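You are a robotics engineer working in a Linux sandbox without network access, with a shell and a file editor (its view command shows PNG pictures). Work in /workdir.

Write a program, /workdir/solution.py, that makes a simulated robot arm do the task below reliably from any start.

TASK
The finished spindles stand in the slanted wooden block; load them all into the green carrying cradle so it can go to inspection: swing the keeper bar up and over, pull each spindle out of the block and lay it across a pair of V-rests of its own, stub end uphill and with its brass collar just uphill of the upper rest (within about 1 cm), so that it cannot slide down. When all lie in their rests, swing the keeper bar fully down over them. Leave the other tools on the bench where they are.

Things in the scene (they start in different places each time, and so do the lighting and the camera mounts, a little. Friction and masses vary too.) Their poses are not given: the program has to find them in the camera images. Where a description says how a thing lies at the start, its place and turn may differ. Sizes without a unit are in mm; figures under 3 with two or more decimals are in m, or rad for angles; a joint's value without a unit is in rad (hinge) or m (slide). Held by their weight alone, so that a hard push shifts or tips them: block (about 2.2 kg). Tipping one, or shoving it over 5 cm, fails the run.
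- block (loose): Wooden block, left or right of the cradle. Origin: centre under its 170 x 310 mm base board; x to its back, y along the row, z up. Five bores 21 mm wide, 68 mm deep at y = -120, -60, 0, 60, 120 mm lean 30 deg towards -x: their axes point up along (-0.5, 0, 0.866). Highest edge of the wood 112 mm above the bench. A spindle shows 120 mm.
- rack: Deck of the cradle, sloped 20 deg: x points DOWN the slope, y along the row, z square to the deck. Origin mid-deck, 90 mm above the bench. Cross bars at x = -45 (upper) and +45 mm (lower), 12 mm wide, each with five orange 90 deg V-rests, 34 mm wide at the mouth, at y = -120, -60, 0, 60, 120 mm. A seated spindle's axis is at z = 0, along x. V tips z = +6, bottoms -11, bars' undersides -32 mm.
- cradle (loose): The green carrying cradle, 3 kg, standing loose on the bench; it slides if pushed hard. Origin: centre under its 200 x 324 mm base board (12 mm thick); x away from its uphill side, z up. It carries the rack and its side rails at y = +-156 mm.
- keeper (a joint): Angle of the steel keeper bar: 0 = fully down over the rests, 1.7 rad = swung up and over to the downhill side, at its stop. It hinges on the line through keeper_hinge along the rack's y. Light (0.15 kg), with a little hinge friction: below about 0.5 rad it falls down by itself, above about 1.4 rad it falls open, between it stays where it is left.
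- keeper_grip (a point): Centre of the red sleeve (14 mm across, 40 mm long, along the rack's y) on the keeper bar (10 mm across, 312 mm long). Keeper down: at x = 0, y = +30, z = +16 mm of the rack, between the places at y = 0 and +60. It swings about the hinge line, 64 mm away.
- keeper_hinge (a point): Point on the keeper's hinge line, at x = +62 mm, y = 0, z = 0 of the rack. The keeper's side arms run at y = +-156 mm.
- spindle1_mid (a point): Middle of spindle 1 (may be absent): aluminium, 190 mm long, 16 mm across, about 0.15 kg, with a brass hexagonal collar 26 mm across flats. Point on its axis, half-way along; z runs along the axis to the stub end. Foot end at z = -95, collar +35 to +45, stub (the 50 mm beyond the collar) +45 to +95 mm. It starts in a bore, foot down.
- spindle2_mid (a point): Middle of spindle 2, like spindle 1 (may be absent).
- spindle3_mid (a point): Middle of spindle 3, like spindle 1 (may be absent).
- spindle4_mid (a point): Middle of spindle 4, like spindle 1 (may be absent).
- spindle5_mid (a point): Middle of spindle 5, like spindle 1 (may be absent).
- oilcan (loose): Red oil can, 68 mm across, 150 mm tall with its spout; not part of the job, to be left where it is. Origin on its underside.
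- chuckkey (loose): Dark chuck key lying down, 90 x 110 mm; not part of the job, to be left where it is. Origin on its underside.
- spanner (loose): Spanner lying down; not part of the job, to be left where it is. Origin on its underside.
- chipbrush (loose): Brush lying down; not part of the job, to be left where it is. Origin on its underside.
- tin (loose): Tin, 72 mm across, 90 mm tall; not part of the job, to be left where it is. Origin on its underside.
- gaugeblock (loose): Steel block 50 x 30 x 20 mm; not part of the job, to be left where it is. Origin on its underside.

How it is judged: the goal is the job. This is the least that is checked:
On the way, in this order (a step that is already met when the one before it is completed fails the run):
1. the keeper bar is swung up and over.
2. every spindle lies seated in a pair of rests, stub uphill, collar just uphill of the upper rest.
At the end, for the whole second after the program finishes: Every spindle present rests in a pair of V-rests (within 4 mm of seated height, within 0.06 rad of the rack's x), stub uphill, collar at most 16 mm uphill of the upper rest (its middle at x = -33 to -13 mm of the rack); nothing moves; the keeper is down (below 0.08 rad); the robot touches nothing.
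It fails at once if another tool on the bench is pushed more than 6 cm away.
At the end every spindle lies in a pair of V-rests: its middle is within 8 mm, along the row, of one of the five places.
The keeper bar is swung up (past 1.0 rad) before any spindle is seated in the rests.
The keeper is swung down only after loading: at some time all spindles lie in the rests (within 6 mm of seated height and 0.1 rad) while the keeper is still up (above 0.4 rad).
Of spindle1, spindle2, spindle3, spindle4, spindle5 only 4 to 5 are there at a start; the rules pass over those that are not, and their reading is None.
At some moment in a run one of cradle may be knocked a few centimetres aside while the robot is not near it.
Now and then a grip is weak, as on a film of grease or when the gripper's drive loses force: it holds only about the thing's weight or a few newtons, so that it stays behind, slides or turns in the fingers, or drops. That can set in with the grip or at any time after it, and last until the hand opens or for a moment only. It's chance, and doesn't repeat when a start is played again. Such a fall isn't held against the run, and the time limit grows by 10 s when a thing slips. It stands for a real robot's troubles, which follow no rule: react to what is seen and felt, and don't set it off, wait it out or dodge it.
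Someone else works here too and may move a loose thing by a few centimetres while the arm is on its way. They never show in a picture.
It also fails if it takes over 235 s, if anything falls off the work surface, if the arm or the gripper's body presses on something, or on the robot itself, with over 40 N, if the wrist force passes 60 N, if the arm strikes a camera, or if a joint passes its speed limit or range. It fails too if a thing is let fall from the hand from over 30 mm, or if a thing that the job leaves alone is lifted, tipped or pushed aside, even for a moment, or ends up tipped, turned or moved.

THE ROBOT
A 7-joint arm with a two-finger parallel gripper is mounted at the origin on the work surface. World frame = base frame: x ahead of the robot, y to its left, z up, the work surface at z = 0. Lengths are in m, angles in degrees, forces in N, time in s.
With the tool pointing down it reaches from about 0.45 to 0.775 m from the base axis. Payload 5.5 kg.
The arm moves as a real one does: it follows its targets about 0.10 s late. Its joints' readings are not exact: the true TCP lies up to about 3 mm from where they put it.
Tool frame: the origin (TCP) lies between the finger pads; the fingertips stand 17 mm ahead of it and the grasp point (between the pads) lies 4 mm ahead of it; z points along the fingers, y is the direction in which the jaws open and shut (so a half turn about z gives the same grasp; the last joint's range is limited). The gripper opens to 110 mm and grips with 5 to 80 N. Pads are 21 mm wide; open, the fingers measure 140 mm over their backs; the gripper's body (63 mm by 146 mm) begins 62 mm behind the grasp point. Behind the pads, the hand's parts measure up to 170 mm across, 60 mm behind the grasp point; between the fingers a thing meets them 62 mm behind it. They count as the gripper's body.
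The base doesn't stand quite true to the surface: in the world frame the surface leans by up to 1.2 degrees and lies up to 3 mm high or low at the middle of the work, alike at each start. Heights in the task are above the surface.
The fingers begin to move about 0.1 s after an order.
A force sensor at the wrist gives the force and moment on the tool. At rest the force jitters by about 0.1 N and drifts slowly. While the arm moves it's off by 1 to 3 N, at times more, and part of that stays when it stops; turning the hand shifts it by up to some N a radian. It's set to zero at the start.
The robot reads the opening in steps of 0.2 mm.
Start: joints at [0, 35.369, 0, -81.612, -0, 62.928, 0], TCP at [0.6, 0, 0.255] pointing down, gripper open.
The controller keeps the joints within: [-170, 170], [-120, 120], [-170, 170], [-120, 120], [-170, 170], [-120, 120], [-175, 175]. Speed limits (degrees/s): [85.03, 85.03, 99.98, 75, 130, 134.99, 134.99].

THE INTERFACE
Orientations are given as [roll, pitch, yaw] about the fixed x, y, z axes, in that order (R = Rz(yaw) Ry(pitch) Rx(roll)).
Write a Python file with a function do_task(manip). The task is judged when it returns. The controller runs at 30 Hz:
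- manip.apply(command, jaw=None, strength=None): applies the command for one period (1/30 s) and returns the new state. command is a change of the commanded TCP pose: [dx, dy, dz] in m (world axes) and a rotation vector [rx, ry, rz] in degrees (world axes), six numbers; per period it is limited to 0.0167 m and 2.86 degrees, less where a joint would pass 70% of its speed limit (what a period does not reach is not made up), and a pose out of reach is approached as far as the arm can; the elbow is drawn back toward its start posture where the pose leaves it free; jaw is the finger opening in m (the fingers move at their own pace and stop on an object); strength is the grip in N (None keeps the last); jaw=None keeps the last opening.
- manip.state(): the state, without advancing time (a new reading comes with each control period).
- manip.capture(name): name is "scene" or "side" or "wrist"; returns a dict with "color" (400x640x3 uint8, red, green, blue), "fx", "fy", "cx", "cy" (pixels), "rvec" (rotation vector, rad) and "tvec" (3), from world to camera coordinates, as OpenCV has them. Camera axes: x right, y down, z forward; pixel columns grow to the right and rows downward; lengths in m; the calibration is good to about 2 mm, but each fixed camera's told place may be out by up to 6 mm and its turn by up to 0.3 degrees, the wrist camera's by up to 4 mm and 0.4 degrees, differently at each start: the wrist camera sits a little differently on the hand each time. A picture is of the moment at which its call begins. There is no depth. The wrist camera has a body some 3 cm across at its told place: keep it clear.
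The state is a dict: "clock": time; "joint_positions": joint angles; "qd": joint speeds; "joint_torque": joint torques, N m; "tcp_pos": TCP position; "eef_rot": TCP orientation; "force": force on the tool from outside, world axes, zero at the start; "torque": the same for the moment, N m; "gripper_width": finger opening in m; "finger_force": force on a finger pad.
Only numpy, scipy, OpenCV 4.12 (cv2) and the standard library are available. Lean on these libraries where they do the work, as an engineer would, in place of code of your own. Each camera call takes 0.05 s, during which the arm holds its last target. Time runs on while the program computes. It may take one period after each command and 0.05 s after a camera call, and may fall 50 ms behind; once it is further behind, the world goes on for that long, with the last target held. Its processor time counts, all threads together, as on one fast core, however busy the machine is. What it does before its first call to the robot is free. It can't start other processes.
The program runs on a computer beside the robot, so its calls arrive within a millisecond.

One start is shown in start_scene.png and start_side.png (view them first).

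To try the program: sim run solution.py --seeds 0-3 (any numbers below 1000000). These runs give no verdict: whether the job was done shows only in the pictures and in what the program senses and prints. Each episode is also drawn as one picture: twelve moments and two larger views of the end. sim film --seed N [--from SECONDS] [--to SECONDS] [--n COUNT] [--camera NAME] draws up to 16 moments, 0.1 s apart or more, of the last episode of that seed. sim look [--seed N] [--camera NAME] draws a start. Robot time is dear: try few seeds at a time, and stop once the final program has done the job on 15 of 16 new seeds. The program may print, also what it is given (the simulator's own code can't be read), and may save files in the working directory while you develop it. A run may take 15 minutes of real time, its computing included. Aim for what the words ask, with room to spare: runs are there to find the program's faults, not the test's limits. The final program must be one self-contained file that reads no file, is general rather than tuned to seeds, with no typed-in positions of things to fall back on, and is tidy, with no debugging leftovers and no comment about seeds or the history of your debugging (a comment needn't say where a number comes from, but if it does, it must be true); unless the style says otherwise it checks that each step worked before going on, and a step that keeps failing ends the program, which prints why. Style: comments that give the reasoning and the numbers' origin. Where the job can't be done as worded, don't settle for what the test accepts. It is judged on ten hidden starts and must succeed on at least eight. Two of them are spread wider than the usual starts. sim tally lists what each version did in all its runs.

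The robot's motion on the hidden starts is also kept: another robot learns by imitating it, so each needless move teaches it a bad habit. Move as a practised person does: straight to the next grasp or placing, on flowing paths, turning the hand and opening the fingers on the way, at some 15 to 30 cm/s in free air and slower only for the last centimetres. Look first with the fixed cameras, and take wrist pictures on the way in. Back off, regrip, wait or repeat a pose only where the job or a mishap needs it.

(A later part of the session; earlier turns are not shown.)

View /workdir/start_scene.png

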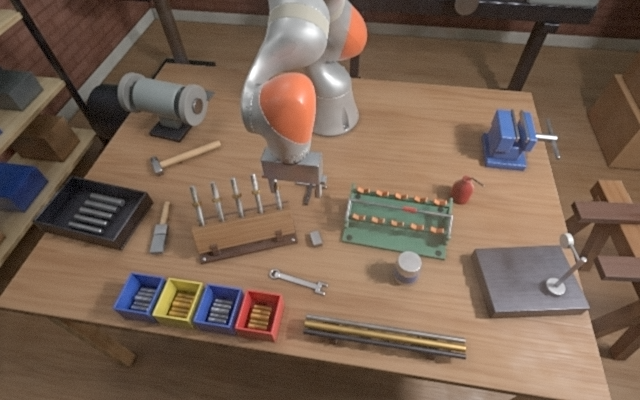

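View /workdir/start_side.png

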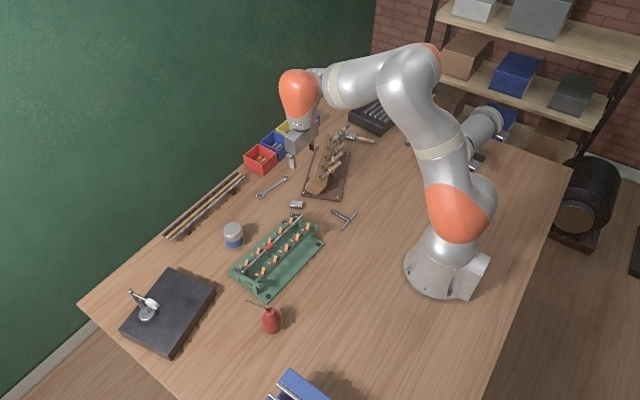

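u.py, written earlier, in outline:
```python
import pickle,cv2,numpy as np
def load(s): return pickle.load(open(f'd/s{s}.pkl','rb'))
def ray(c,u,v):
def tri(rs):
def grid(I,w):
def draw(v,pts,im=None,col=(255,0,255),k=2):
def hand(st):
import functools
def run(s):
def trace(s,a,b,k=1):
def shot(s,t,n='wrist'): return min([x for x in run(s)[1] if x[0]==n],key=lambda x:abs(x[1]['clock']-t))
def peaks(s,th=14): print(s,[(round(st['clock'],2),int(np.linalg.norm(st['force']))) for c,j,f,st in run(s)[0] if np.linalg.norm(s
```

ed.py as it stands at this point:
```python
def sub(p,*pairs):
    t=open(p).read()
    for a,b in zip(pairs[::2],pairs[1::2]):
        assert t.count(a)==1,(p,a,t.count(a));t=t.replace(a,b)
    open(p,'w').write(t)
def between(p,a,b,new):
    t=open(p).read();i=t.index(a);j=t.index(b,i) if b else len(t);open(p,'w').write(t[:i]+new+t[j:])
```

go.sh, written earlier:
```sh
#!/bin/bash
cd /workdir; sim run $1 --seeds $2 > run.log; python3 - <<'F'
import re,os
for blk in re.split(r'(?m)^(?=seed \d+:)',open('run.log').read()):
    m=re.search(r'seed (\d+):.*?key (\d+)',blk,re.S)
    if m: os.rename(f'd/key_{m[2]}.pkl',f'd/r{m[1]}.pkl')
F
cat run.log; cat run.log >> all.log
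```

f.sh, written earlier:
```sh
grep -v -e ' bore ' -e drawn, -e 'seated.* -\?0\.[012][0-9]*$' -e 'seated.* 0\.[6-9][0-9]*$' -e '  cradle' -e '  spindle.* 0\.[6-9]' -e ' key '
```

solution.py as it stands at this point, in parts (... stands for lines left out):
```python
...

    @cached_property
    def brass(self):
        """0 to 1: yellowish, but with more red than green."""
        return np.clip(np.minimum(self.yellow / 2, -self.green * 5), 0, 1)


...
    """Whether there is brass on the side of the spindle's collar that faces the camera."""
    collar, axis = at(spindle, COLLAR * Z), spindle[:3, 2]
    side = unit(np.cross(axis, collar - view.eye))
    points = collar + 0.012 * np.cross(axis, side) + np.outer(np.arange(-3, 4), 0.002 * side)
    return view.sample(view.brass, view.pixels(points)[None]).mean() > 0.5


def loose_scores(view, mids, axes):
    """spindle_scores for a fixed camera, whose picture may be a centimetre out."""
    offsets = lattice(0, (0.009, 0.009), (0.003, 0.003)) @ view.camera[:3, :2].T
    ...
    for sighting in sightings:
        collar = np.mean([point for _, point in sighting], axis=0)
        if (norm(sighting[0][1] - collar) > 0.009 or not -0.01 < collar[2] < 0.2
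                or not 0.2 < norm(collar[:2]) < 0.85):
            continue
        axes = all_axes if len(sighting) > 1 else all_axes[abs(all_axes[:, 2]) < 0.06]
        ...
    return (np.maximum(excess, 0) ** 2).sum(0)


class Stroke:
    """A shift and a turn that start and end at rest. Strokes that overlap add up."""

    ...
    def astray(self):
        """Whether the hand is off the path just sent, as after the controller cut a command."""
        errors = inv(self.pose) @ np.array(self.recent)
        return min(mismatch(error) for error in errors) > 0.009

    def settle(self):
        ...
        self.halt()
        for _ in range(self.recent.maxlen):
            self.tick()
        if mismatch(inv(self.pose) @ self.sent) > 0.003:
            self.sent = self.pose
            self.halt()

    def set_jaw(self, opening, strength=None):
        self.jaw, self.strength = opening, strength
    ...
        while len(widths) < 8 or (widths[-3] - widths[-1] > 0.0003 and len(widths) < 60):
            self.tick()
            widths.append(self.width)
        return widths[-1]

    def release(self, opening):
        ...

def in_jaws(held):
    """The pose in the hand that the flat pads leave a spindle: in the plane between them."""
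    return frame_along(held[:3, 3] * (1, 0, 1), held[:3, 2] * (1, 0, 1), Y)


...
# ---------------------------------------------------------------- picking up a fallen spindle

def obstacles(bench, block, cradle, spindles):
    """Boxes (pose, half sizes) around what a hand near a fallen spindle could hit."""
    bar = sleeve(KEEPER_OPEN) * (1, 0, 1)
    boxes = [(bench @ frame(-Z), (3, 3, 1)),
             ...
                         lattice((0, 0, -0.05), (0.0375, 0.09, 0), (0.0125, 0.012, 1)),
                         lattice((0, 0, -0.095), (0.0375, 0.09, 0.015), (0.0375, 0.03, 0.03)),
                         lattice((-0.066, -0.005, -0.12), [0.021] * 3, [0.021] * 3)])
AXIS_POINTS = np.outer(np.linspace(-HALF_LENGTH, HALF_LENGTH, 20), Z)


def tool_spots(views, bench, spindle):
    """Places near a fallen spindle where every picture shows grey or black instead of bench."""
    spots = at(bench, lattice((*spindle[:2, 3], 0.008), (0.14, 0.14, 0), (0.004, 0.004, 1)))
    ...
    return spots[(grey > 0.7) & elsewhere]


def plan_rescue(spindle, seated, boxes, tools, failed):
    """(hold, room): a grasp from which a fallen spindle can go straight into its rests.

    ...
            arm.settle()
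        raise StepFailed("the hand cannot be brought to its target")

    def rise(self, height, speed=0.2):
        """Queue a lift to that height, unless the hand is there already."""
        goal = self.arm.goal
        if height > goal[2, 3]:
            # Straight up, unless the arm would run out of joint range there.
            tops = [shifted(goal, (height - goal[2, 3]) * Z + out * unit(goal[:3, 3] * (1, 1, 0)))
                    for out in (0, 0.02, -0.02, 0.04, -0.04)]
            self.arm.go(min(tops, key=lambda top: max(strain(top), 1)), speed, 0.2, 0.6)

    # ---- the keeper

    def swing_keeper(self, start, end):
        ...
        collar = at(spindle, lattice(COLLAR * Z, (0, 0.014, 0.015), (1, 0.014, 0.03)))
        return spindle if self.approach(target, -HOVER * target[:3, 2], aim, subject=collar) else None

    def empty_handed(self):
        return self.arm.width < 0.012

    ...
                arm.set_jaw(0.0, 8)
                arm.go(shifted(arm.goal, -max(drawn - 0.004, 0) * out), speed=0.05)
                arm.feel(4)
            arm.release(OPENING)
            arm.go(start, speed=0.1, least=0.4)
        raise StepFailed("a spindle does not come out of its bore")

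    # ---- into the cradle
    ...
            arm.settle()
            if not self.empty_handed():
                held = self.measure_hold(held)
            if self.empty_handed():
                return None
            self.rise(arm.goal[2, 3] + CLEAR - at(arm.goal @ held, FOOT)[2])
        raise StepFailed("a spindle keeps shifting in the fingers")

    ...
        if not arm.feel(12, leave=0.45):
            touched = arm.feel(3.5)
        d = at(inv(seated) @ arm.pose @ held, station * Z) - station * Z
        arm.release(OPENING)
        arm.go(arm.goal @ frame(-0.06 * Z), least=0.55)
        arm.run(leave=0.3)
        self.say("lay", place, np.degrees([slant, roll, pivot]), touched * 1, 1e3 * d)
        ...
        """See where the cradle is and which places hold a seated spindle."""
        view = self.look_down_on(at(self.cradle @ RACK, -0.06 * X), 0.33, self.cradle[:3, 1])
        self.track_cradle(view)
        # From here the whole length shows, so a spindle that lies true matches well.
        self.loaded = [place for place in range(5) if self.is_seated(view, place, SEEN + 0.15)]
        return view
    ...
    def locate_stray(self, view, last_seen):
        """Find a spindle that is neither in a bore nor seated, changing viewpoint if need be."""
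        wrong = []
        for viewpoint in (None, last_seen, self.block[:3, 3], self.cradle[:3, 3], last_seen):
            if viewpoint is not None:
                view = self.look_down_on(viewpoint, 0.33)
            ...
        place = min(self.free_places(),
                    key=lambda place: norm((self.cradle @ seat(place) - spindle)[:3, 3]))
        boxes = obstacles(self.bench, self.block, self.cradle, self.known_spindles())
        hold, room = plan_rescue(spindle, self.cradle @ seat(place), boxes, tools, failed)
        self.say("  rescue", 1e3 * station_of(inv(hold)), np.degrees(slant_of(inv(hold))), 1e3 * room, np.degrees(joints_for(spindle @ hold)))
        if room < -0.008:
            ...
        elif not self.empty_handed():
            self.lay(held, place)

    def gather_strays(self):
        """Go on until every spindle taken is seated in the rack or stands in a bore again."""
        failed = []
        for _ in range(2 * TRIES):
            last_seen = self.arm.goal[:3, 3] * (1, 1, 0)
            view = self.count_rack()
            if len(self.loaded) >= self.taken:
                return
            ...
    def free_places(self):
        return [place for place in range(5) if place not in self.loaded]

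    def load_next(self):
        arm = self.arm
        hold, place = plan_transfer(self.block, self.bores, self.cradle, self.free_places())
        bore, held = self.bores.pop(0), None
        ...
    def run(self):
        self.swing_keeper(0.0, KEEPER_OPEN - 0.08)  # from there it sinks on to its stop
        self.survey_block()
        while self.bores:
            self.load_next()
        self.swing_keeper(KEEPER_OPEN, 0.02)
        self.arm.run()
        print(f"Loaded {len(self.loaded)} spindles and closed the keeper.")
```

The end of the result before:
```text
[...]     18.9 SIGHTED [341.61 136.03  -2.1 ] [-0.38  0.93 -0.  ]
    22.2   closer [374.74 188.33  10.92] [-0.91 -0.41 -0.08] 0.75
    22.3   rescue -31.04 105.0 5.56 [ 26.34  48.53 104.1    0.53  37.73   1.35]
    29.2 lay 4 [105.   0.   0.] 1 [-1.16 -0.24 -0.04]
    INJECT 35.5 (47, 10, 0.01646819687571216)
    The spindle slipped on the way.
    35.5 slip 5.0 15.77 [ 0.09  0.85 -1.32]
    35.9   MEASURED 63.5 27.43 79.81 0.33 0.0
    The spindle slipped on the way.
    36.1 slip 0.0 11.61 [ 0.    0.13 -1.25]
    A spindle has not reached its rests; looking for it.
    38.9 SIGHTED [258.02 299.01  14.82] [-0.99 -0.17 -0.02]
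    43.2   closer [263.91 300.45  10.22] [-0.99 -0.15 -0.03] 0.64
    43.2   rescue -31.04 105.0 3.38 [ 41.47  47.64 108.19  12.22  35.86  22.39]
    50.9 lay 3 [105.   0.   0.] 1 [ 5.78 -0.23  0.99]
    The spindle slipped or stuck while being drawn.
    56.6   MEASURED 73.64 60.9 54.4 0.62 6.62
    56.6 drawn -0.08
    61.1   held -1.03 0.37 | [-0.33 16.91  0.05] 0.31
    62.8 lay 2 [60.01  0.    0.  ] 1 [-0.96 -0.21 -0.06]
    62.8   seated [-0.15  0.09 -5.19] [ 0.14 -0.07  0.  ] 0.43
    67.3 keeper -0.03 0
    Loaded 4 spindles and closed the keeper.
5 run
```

```bash
cd /workdir; python3 -c "
from u import *
show([(12,6.5),(12,15.5),(12,30.5,'scene'),(11,37.5),(11,37.6,'scene'),(11,37.6,'side'),(13,40.7),(13,68.2),(13,76.7)]);peaks(13,18);peaks(11,18)
from solution import *
for s in (2,4,5,6,7):
    log=run(s)[0];P=hand(log[0][3]);R=[P]*7;e=[]
    for c,j,f,st in log:
        P=moved(P,c[:3],rad(c[3:]));R=R[1:]+[P];E=inv(hand(st))@np.array(R);E=np.vstack([E,(E[1:]+E[:-1])/2]);e.append(min(mismatch(x) for x in E))
    print(s,np.percentile(e,[50,99,100])*1e3)
"
```

View /workdir/m.png

```text
13 [(24.46, 19), (43.28, 18), (43.32, 27), (43.35, 35), (43.38, 22), (43.42, 29), (43.45, 27), (43.48, 26), (43.52, 25), (43.55, 24), (43.58, 24), (43.62, 24), (43.65, 24), (43.68, 24), (54.23, 19), (64.13, 18), (72.5, 18), (72.6, 24), (72.63, 30), (72.67, 39), (72.7, 32), (72.73, 30), (72.77, 32)]
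11 [(24.85, 31), (24.88, 20)]
2 [1.1436 2.9242 3.0041]
4 [1.0786 3.1096 3.4321]
5 [1.0791 2.9217 3.1826]
6 [1.0812 2.8884 3.0997]
7 [1.0851 2.971  3.1714]
```

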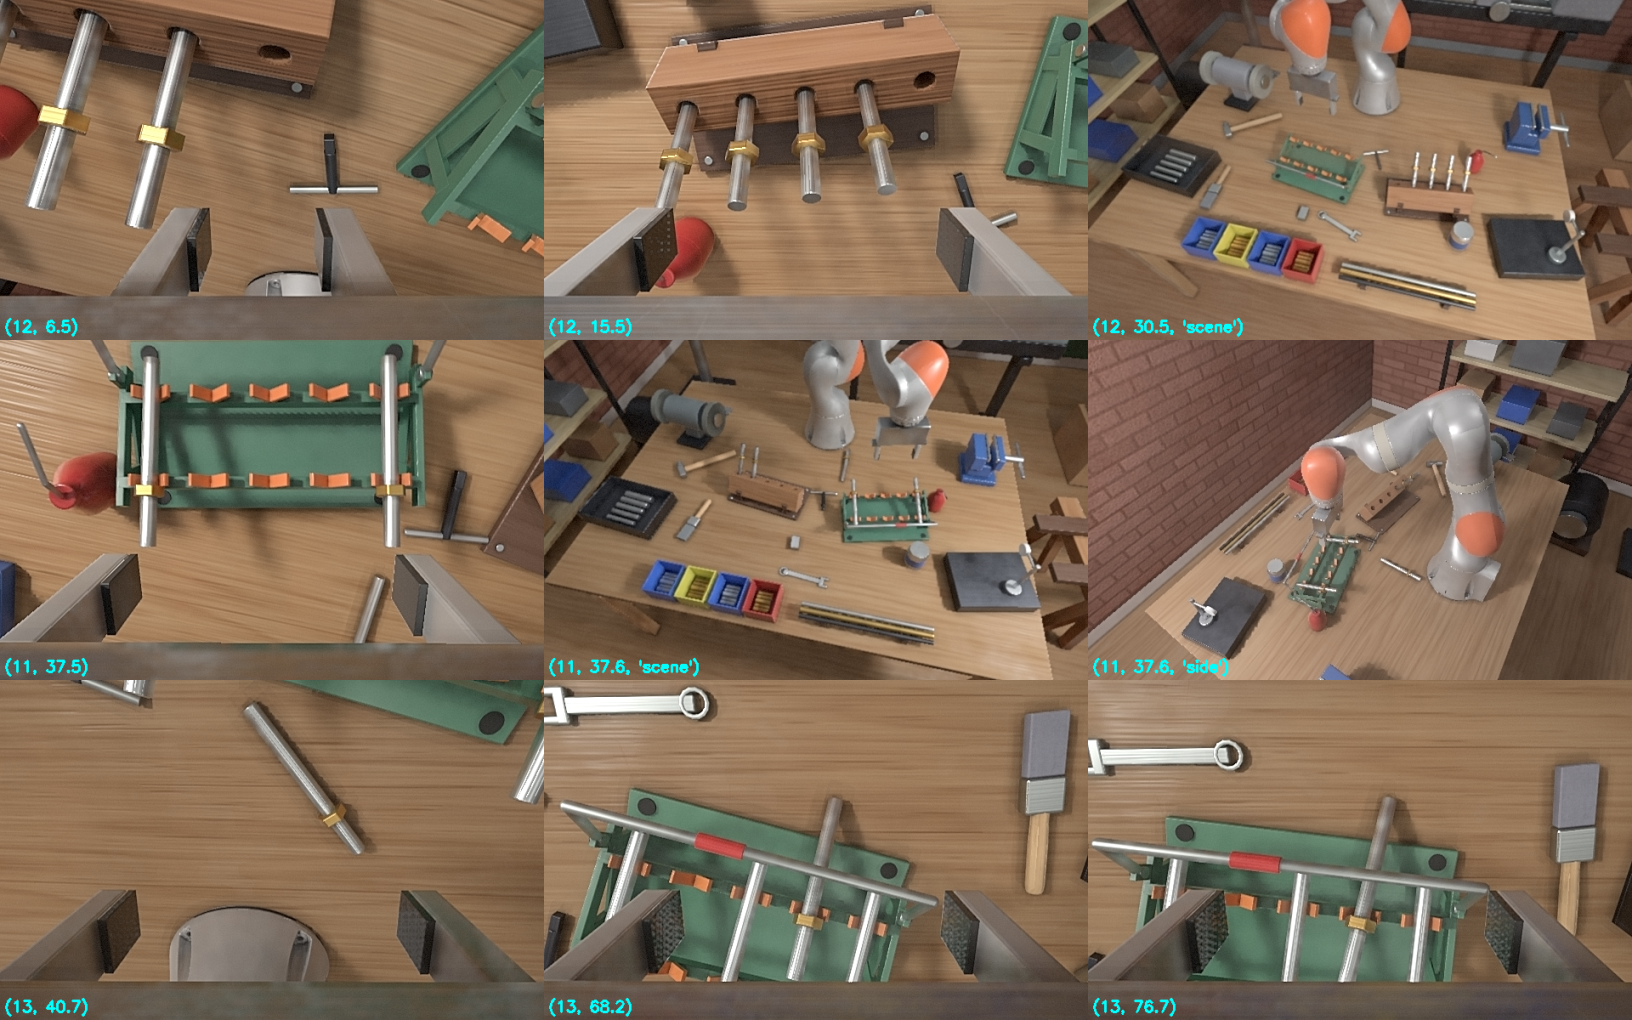

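```bash
cd /workdir; python3 - <<'E'
from ed import *
D='src/d_spindle.py';J='src/g_job.py';P='src/f_plan.py';A='src/e_arm.py'
sub('src/b_view.py','''        """0 to 1: yellowish, but with more red than green."""
        return np.clip(np.minimum(self.yellow / 2, -self.green * 5), 0, 1)''','''        """0 to 1: yellowish, with more red than green unless glare has clipped the red."""
        reddish = np.maximum(-5 * self.green, self.rgb[..., 0] > 225)
        return np.clip(np.minimum(self.yellow / 2, reddish), 0, 1)''')
between(D,'    points = collar + 0.012','def loose_scores','''    around = rad(np.arange(-75, 76, 15))
    points = collar + 0.012 * (np.outer(np.cos(around), np.cross(axis, side))
                               + np.outer(np.sin(around), side))
    # One facet will do: the others may mirror the bench or a lamp.
    return np.sort(view.sample(view.brass, view.pixels(points)[None])[0])[-4:].mean() > 0.6


''')
sub(D,'not 0.2 < norm(collar[:2]) < 0.85','collar[0] < 0.1 or norm(collar[:2]) > 0.85')
sub(A,'''        return min(mismatch(error) for error in errors) > 0.009''','''        errors = np.vstack([errors, (errors[1:] + errors[:-1]) / 2])
        return min(mismatch(error) for error in errors) > 0.005  # it follows within 3.5 mm''',
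'''        if mismatch(inv(self.pose) @ self.sent) > 0.003:
            self.sent = self.pose
            self.halt()
''','''        self.resync()

    def resync(self):
        """At rest, make up for anything the controller has cut from the commands."""
        if mismatch(inv(self.pose) @ self.sent) > 0.0025:
            self.sent = self.pose
            self.halt()
''','''        return widths[-1]''','''        self.resync()
        return widths[-1]''')
between(P,'AXIS_POINTS =','def tool_spots','''SPINDLE_POINTS = np.vstack([lattice(0, (0.004, 0.004, 0.09), (0.008, 0.008, 0.012)),
                            lattice(COLLAR * Z, (0.01, 0.01, 0), (0.02, 0.02, 1))])


''')
between(P,'def plan_rescue',None,'''def reach_cost(hands):
    """The strain, made prohibitive where a joint would reach its limit."""
    strains = strain(hands)
    return 2 * strains + 40 * np.maximum(strains - 0.85, 0)


def plan_rescue(spindle, seated, boxes, tools, failed):
    """(hold, direct): a grasp on a fallen spindle, and whether it can go straight to its rests so.

    It can if held by the stub, or by the part of the shaft that ends up between the cross bars.
    The jaws may stand a little askew, which they put right as they close, to spare the last joint.
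    """
    options = np.array(list(product(
        (STUB, 0.082, 0.012, -0.012, -0.03, -0.06, -0.082), rad(np.arange(45, 136, 15)),
        rad([0, -14, 14, -27, 27]), rad([0, -12, 12, 180]), (0, 0.004, 0.007))))
    station, slant, roll, skew, shallow = options.T
    holds = np.array([grasp(*option[:3]) @ frame(-option[4] * Z, option[3] * Z) for option in options])
    hands = spindle @ holds
    room = np.min([clearance(hands @ frame(-back * Z), HAND_POINTS, boxes) for back in (0, 0.04)], 0)
    reach = reach_cost(np.array([hands, hands @ frame(-HOVER * Z)])).max(0)

    laid = {key: strain(seated @ grasp(*key)) for key in set(zip(station, slant))}
    put = np.array([laid[key] for key in zip(station, slant)])
    by_stub = station > COLLAR
    by_shaft = (abs(station + 0.02) < 0.015) & (slant > rad(70))
    put = np.where(by_stub & (slant < rad(80)), np.minimum(put, 0.5), put)  # it can be pivoted
    direct = (by_stub | by_shaft) & (slant < rad(110)) & (skew < 1) & (put < 0.85)

    costs = (reach + np.where(direct, put, 5) + 0.5 * ~by_stub + 0.2 * (station > STUB)
             + (slant - rad(75)) ** 2 + 2 * roll ** 2 + 10 * np.sin(skew) ** 2 + 40 * shallow
             + 600 * np.maximum(0.003 - room, 0) + 30 * np.maximum(0.008 - room, 0))
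    if len(tools):
        fingers = FINGER_POINTS @ hands[:, :3, :3].transpose(0, 2, 1) + hands[:, None, :3, 3]
        gaps = KDTree(tools).query(fingers, distance_upper_bound=0.01)[0].min(1)
        costs += 400 * np.maximum(0.01 - gaps, 0)
    for hand in failed:  # do not repeat a grasp that has missed
        costs += 3 * (norm((hands - hand)[:, :3] * (0.02, 0.02, 0.02, 1), axis=(1, 2)) < 0.012)
    best = costs.argmin()
    if room[best] < -0.008 or strain(hands[best]) > 1.3:
        raise StepFailed("a fallen spindle lies where the fingers cannot get at it")
    return holds[best], direct[best]


def way_clear(spindle, hand, boxes):
    """The shift, if any, that a gripped spindle needs before it can be lifted straight up."""
    shifts = [0 * Z] + [length * unit(np.array([np.cos(azimuth), np.sin(azimuth), climb]))
                        for length in (0.03, 0.06, 0.11) for climb in (0.08, 0.5, 1.2)
                        for azimuth in rad(np.arange(0, 360, 30))]

    def cost(shift):
        length = norm(shift)
        way = np.zeros((30, 4, 4))
        way[:, :3, 3] = [min(gone, length) * unit(shift) + max(gone - length, 0) * Z
                         for gone in 0.007 * np.arange(1, 31)]
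        depths = (np.maximum(-clearance(spindle + way, SPINDLE_POINTS, boxes), 0)
                  + 3 * np.maximum(-clearance(hand + way, HAND_POINTS, boxes), 0))
        return 30 * depths.sum() + length + 5 * max(strain(hand + way).max() - 0.85, 0)

    return shifts[0] if cost(shifts[0]) < 0.1 else min(shifts, key=cost)


def free_spot(views, bench, boxes, held):
    """Hand pose that lays the held spindle on bare bench, where it can be gripped properly."""
    poses = np.array([bench @ frame(turn=bearing * Z) @ frame((out, 0, 0.013), yaw * Z)
                      @ frame(turn=-np.pi / 2 * Y) for bearing in rad(np.arange(-70, 71, 5))
                      for out in np.arange(0.38, 0.68, 0.02) for yaw in rad(np.arange(-90, 91, 30))])
    hands = poses @ inv(held)
    patch = lattice(-0.013 * X, (0, 0.04, 0.11), (1, 0.008, 0.008))
    points = patch @ poses[:, :3, :3].transpose(0, 2, 1) + poses[:, None, :3, 3]
    bare = False
    for view in views:  # a thing lying there would show in both pictures, the arm only in one
        colours = np.array([view.sample(channel, view.pixels(points))
                            for channel in (view.grey, view.green, view.yellow / 2)])
        bare |= abs(colours - np.median(colours, axis=(1, 2), keepdims=True)).max(0) < 0.4
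    fixtures = boxes[1:]
    regrips = poses @ grasp(-0.012, rad(95))
    room = np.min([clearance(poses, SPINDLE_POINTS, fixtures), clearance(hands, HAND_POINTS, fixtures),
                   clearance(regrips, HAND_POINTS, fixtures)], axis=0)
    costs = (300 * (~bare).mean(1) + reach_cost(hands) + reach_cost(regrips)
             + 500 * np.maximum(0.015 - room, 0) + 2 * abs(poses[:, 1, 3]))
    return hands[costs.argmin()]


''')
sub(P,'''    """Boxes (pose, half sizes) around what a hand near a fallen spindle could hit."""''','''    """Boxes (pose, half sizes) around what the hand could hit, the bench first."""''')
between(J,'            tops = [','    # ---- the keeper','''            lifts = [(height - goal[2, 3]) * Z + out * unit(goal[:3, 3] * (1, 1, 0))
                     for out in (0, 0.02, -0.02, 0.05, -0.05, 0.09)]
            lift = min(lifts, key=lambda lift: max(
                0.85, *(strain(shifted(goal, share * lift)) for share in (0.3, 0.6, 1))))
            self.arm.go(shifted(goal, lift), speed, 0.2, 0.6)

    def creep_to(self, target, way_back):
        """Come down from above the fixtures, and queue the last 25 mm slowly enough to feel."""
        arm = self.arm
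        near = shifted(target, 0.025 * way_back)
        above = shifted(near, 0.06 * way_back)
        arm.travel(lifted(above, 0.23), 0.3)
        self.approach(near, 0.06 * way_back, lambda view: near, overlap=0.4)
        if not arm.feel(BUMP, leave=0.15):
            arm.go(target, speed=0.017, overlap=0.15)

''')
between(J,'    def rise(','    def creep_to','''    def rise(self, height, speed=0.2):
        """Queue a lift to that height, unless the hand is there already."""
        if height > self.arm.goal[2, 3]:
            self.arm.go(lifted(self.arm.goal, height), speed, overlap=0.2, least=0.6)

''')
sub(A,'class Stroke:','''def lifted(pose, height):
    """The pose raised to at least that height: straight up, if the joints have room for that."""
    lifts = [max(height - pose[2, 3], 0) * Z + out * unit(pose[:3, 3] * (1, 1, 0))
             for out in (0, 0.02, -0.02, 0.05, -0.05, 0.09)]
    return shifted(pose, min(lifts, key=lambda lift: max(
        0.85, *(strain(shifted(pose, share * lift)) for share in (0.3, 0.6, 1)))))


class Stroke:''')
between(J,'        hold, room = plan_rescue','    def gather_strays','''        hold, direct = plan_rescue(spindle, self.cradle @ seat(place), boxes, tools, failed)
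        self.say("  rescue", 1e3 * station_of(inv(hold)), np.degrees(slant_of(inv(hold))), direct * 1, np.degrees(joints_for(spindle @ hold)), len(tools))
        target = spindle @ hold
        arm.set_jaw(NARROW)
        self.creep_to(target, -target[:3, 2])
        held = self.close_on(spindle, 4)
        if held is None:
            failed.append(target)
            self.let_go(NARROW)
            return
        shift = way_clear(spindle, target, boxes)
        if shift.any():
            self.say("  shift", shift)
            arm.go(shifted(arm.goal, shift), speed=0.06)
        # High enough for the spindle to swing round over those still standing.
        self.rise(0.22 + arm.goal[2, 3] - at(arm.goal @ held, [FOOT, -FOOT])[:, 2].min(), 0.12)
        if arm.feel(12, CORNER):
            failed.append(target)
            arm.go(target, speed=0.04)  # it has caught on something: put it back
            arm.feel(12)
            self.let_go(NARROW)
        elif direct:
            self.lay(held, place)
        elif not self.empty_handed():
            arm.run()
            spot = free_spot(self.fixed_views(), self.bench, boxes, held)
            self.say("  spot", 1e3 * (spot @ held)[:3, 3])
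            self.creep_to(shifted(spot, -0.004 * Z), Z)
            arm.feel(4)
            self.let_go(NARROW)

''')
sub(J,'''        arm.release(OPENING)
        arm.go(arm.goal @ frame(-0.06 * Z), least=0.55)
        arm.run(leave=0.3)
''','''        self.let_go(OPENING)
''','''            arm.release(OPENING)
            arm.go(arm.goal @ frame(-0.06 * Z), least=0.55)
''','''            self.let_go(OPENING)
''','''    def empty_handed''','''    def let_go(self, opening):
        """Open and back off along the fingers; the next move blends into the end of that."""
        arm = self.arm
        arm.release(max(opening, arm.width + 0.008))
        arm.go(arm.goal @ frame(-0.06 * Z), least=0.55)
        arm.run(leave=0.3)

    def empty_handed''','''    def load_next(self):
        arm = self.arm
''','''    def load_next(self):
''','''        while self.bores:
            self.load_next()
''','''        for _ in range(len(self.bores) + TRIES):  # a spindle may drop back into its bore
            if self.bores:
                self.load_next()
        if self.bores:
            raise StepFailed("spindles keep ending up in the block")
''','''            if self.empty_handed():
                return None
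            self.rise''','''            if self.empty_handed() or arm.squeeze < 0.3:
                return None
            self.rise''',
'''        # From here the whole''','''        angle = keeper_angle([view], self.cradle)
        if angle is not None and angle < 1.45:
            print("The keeper has been knocked back.")
            self.swing_keeper(max(angle, 0), KEEPER_OPEN - 0.08)
        # From here the whole''','''            last_seen = self.arm.goal[:3, 3] * (1, 1, 0)
''','''            last_seen = self.arm.goal[:3, 3] * (0.9, 0.9, 0)  # spindles topple toward the robot
''','(None, last_seen, self.block[:3, 3], self.cradle[:3, 3], last_seen)','[None] + 2 * [last_seen, self.block[:3, 3], self.cradle[:3, 3]]')
sub(P,'''    return frame_along(held[:3, 3] * (1, 0, 1), held[:3, 2] * (1, 0, 1), Y)''','''    # Its x axis stays on the hand's side, also if the hand has taken it the other way round.
    return frame_along(held[:3, 3] * (1, 0, 1), held[:3, 2] * (1, 0, 1), np.sign(held[1, 1]) * Y)''')
E
cat src/*.py > solution.py; ./go.sh inj.py 10-13 | sh f.sh
```

```text
seed 10: ran (116.09 s, 3.36 s of it while the program computed)
  peaks (forces smoothed over 0.04 s; joint_speed as a share of its limit): {'wrist_N': 21.31, 'joint_speed': 0.59}; upsets: ['cradle knocked at 46.2 s']
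  printed:
    4.9 keeper 1.71 0
    5.0 bores [ 0.45  0.49  0.46  0.48 -0.01]
    12.8 lay 4 [60.01  0.    0.  ] 1 [ 0.89 -0.04  0.13]
    INJECT 18.1 (51, 8, 0.016330467402169327)
    The spindle slipped on the way.
    18.1 slip 5.0 15.77 [-0.64 -0.95 -1.9 ]
    18.5   MEASURED 95.95 22.92 86.07 0.45 0.0
    A spindle has not reached its rests; looking for it.
    22.8 SIGHTED [226.85 -99.47  14.82] [-0.99 -0.17 -0.02]
    25.2   closer [226.43 -97.92   8.37] [-0.98 -0.19  0.05] 0.76
    25.5   rescue 7.05 135.0 0 [ -8.3   56.89 113.28 -17.06  57.06  -3.89] 250
    29.1   shift [0.03 0.   0.  ]
    31.7   spot [ 649.75 -114.64   16.03]
    39.7 SIGHTED [ 647.79 -109.82   15.01] [ 0.1   1.   -0.03]
    43.5   closer [ 652.31 -114.32   14.81] [0.17 0.98 0.02] 0.65
    43.8   rescue 69.0 90.0 1 [-4.56 61.61 70.72  1.85 47.56 94.16] 224
    INJECT 49.3 (35, 10, 0.016357778911317754)
    The spindle slipped on the way.
    49.8 slip 0.0 5.69 [0.4  0.11 0.89]
    52.9   CRADLE-SEARCH 0.08 0.58 0.58
    53.0 SIGHTED [653.3  288.58  13.51] [ 0.17 -0.96 -0.24]
    55.7   closer [656.32 292.74  12.87] [ 0.21 -0.95 -0.23] 0.12
    57.4 SIGHTED [688.8  -97.56  21.49] [0.34 0.94 0.06]
    60.0   closer [ 689.64 -100.63   15.94] [0.36 0.93 0.04] 0.61
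    60.2   rescue -12.0 90.0 1 [-10.25  64.46  64.02   3.18  51.1   98.63] 158
    The spindle slipped on the way.
    66.5 slip 0.0 0.44 [0.27 0.38 0.93]
    69.8 SIGHTED [403.29 462.9  121.65] [ 0.82  0.53 -0.21]
    72.2   closer [407.16 456.02 115.86] [ 0.83  0.54 -0.14] 0.27
    75.7 SIGHTED [ 686.42 -104.32   17.12] [0.31 0.93 0.17]
    78.3   closer [ 688.14 -109.47   16.67] [0.32 0.95 0.  ] 0.56
    78.6   rescue -30.0 90.0 1 [-11.57  64.62  63.96   0.28  51.39  97.12] 203
    88.3 lay 0 [90.  0.  0.] 1 [2.28 0.11 0.17]
    The spindle slipped or stuck while being drawn.
    94.0   MEASURED 73.55 60.61 54.43 0.59 6.24
    94.0 drawn -0.02
    100.0 lay 2 [60.  0.  0.] 1 [-0.76  0.05  0.  ]
    109.0 lay 1 [65.01  0.    0.  ] 1 [-0.94  0.12 -0.02]
    113.6 keeper -0.04 0
    Loaded 4 spindles and closed the keeper.
seed 11: ran (94.47 s, 2.67 s of it while the program computed)
  peaks (forces smoothed over 0.04 s; joint_speed as a share of its limit): {'wrist_N': 9.45, 'joint_speed': 0.58}; upsets: ['cradle knocked at 25.3 s']
  printed:
    4.8 keeper 1.72 0
    4.9 bores [0.53 0.44 0.54 0.56 0.59]
    11.9 lay 4 [65.01  0.    0.  ] 1 [-0.13  0.1  -0.01]
    INJECT 16.6 (47, 9, 0.01661576261807289)
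    The spindle slipped on the way.
    16.6 slip 5.0 15.77 [-0.19 -1.37 -1.57]
    17.0   MEASURED 99.54 44.19 75.2 0.32 0.0
    A spindle has not reached its rests; looking for it.
    20.5 SIGHTED [272.05 -62.58  49.49] [-0.98 -0.2  -0.09]
    22.9   closer [249.39 -56.28   5.79] [-0.97 -0.24  0.07] 0.69
    23.2   rescue 64.05 135.63 0 [ -9.9   57.81 115.43  -9.92  57.23  -7.7 ] 126
    26.6   shift [ 0.02 -0.03  0.05]
    29.4   spot [ 649.82 -114.57   18.35]
    37.2   CRADLE-SEARCH 0.36 0.53 0.53
    37.3 SIGHTED [ 645.8  -121.38   12.54] [-0.61 -0.79  0.04]
    41.2   closer [ 652.54 -115.81   14.16] [-0.63 -0.77  0.06] 0.67
    41.4   rescue 69.0 90.0 1 [-14.26  58.73  77.    -4.07  45.71 -61.96] 107
    INJECT 46.9 (67, 8, 0.016500540199207072)
    The spindle slipped on the way.
    47.0 slip 5.0 15.77 [ 0.35 -0.7  -0.53]
    47.4   MEASURED 91.11 55.84 40.84 0.31 0.0
    49.6 SIGHTED [518.4  184.65  12.45] [ 0.26 -0.96  0.04]
    52.1   closer [591.83 -72.78  12.74] [ 0.15 -0.99  0.02] 0.37
    52.4   rescue 69.0 90.0 1 [ -12.63   56.65   81.86   -1.9    41.03 -109.6 ] 59
    61.7 lay 0 [90.  0.  0.] 1 [-3.46  0.12 -0.12]
    70.7 lay 3 [65.01  0.    0.  ] 1 [-0.02  0.13 -0.07]
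    79.0 lay 2 [70.01  0.    0.  ] 1 [2.37 0.16 0.15]
    86.0   CRADLE-SEARCH 0.29 0.33 0.33
    87.5 lay 1 [75.  0.  0.] 1 [1.99 0.08 0.17]
    89.1   CRADLE-SEARCH 0.27 0.31 0.31
    92.1 keeper -0.04 0
    Loaded 5 spindles and closed the keeper.
seed 12: ran (75.22 s, 1.77 s of it while the program computed)
  peaks (forces smoothed over 0.04 s; joint_speed as a share of its limit): {'wrist_N': 17.12, 'joint_speed': 0.58}; upsets: ['cradle knocked at 9.4 s']
  printed:
    4.7 keeper 1.75 0
    4.8 bores [0.13 0.81 0.84 0.85 0.71]
    10.6   CRADLE-SEARCH 0.08 0.5 0.5
    12.3 lay 0 [70. -8.  0.] 1 [-2.77 -0.22 -0.11]
    INJECT 16.8 (30, 10, 0.016483445565449454)
    The spindle slipped or stuck while being drawn.
    17.2   MEASURED 81.33 69.47 55.95 0.3 0.0
    17.2 drawn 81.36
    The spindle slipped on the way.
    17.4 slip 0.0 11.61 [-0.35  0.24 -0.32]
    A spindle has not reached its rests; looking for it.
    19.9 SIGHTED [627.7  -26.27   9.62] [ 0.11  0.98 -0.14]
    22.5   closer [628.55 -27.49   9.51] [ 0.13  0.98 -0.14] 0.05
    24.7 SIGHTED [381.04 298.12  13.73] [-1.   -0.08  0.01]
    27.1   closer [382.41 299.85  11.8 ] [-0.99 -0.08 -0.06] 0.76
    27.4   rescue -30.0 90.0 1 [ 37.28  47.9  104.5   -4.53  24.69  36.46] 55
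    34.9 lay 4 [90.  0.  0.] 1 [-0.12 -0.41 -0.11]
    INJECT 40.8 (46, 11, 0.016564741996708713)
    The spindle slipped on the way.
    40.8 slip 5.0 15.77 [-0.08  1.72 -1.15]
    41.2   MEASURED 90.31 35.09 81.32 0.57 0.0
    A spindle has not reached its rests; looking for it.
    43.5 SIGHTED [374.12 241.88   9.28] [ 0.97 -0.16 -0.16]
    47.0   closer [379.64 242.01  12.67] [ 0.93 -0.37  0.07] 0.73
    47.3   rescue 69.0 90.0 1 [  27.85   45.92  107.63   -8.1    23.88 -123.03] 119
    57.0   held 2.6 0.43 | [ 0.52  8.19 -0.04] 0.47
    57.5   held 3.13 0.56 | [ 0.52  7.95 -0.04] 0.51
    58.5 lay 3 [90.  0.  0.] 1 [ 1.47 -0.24  0.07]
    68.4 lay 1 [75.01 -8.    5.  ] 1 [ 2.69 -0.36 -0.32]
    72.9 keeper -0.03 0
    Loaded 4 spindles and closed the keeper.
seed 13: ran (69.81 s, 1.51 s of it while the program computed)
  peaks (forces smoothed over 0.04 s; joint_speed as a share of its limit): {'wrist_N': 9.51, 'joint_speed': 0.58}; upsets: ['cradle was moved 32 mm at 1.0 s', 'cradle knocked at 47.6 s']
  printed:
    1.6   CRADLE-SEARCH 0.29 0.57 0.57
    4.6 keeper 1.71 0
    4.7 bores [0.67 0.66 0.62 0.63 0.58]
    11.8 lay 0 [75. -8.  5.] 1 [ 0.12 -0.11 -0.19]
    The spindle slipped or stuck while being drawn.
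    16.1   MEASURED 71.14 70.04 54.57 0.67 45.0
    16.1 drawn 34.25
    22.4 lay 1 [80. -8. 10.] 1 [-2.38  0.04 -0.14]
    INJECT 29.0 (98, 8, 0.016397791045363135)
    29.9 lay 3 [80.01  8.   10.  ] 2 [12.14  1.44 -1.66]
    A spindle has not reached its rests; looking for it.
    31.2 SIGHTED [570.22 -85.88  71.59] [-0.83  0.19  0.53]
    33.7   closer [569.24 -86.79  61.49] [-0.82  0.22  0.53] 0.73
    34.0   rescue 69.0 90.0 1 [-15.18  57.58  73.98  14.18  81.03  -2.25] 30
    37.4   shift [ 0.06 -0.04  0.08]
    40.5   held -2.07 0.31 | [ 0.07 40.39 -0.03] 0.57
    The spindle slipped on the way.
    40.5 slip 45.0 15.33 [-3.23  1.95 -3.82]
    40.9   MEASURED 63.72 47.24 67.22 0.53 45.0
    41.5   CRADLE-SEARCH 0.12 0.66 0.66
    42.1   held -2.78 0.53 | [-0.37 -0.54 -0.  ] 0.54
    44.1 lay 3 [82.24  0.   35.  ] 1 [ 2.72  0.16 -0.31]
    The spindle slipped on the way.
    49.9 slip 15.02 15.55 [0.41 1.02 0.28]
    50.3   MEASURED 69.92 64.55 58.76 0.65 45.0
    52.6   CRADLE-SEARCH 0.05 0.6 0.6
    54.5 lay 2 [74.55  8.   10.  ] 1 [ 0.87  0.18 -0.27]
    63.0 lay 4 [65.01  8.    5.  ] 1 [-0.37  0.26 -0.24]
    67.6 keeper -0.03 0
    Loaded 5 spindles and closed the keeper.
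4 run
```

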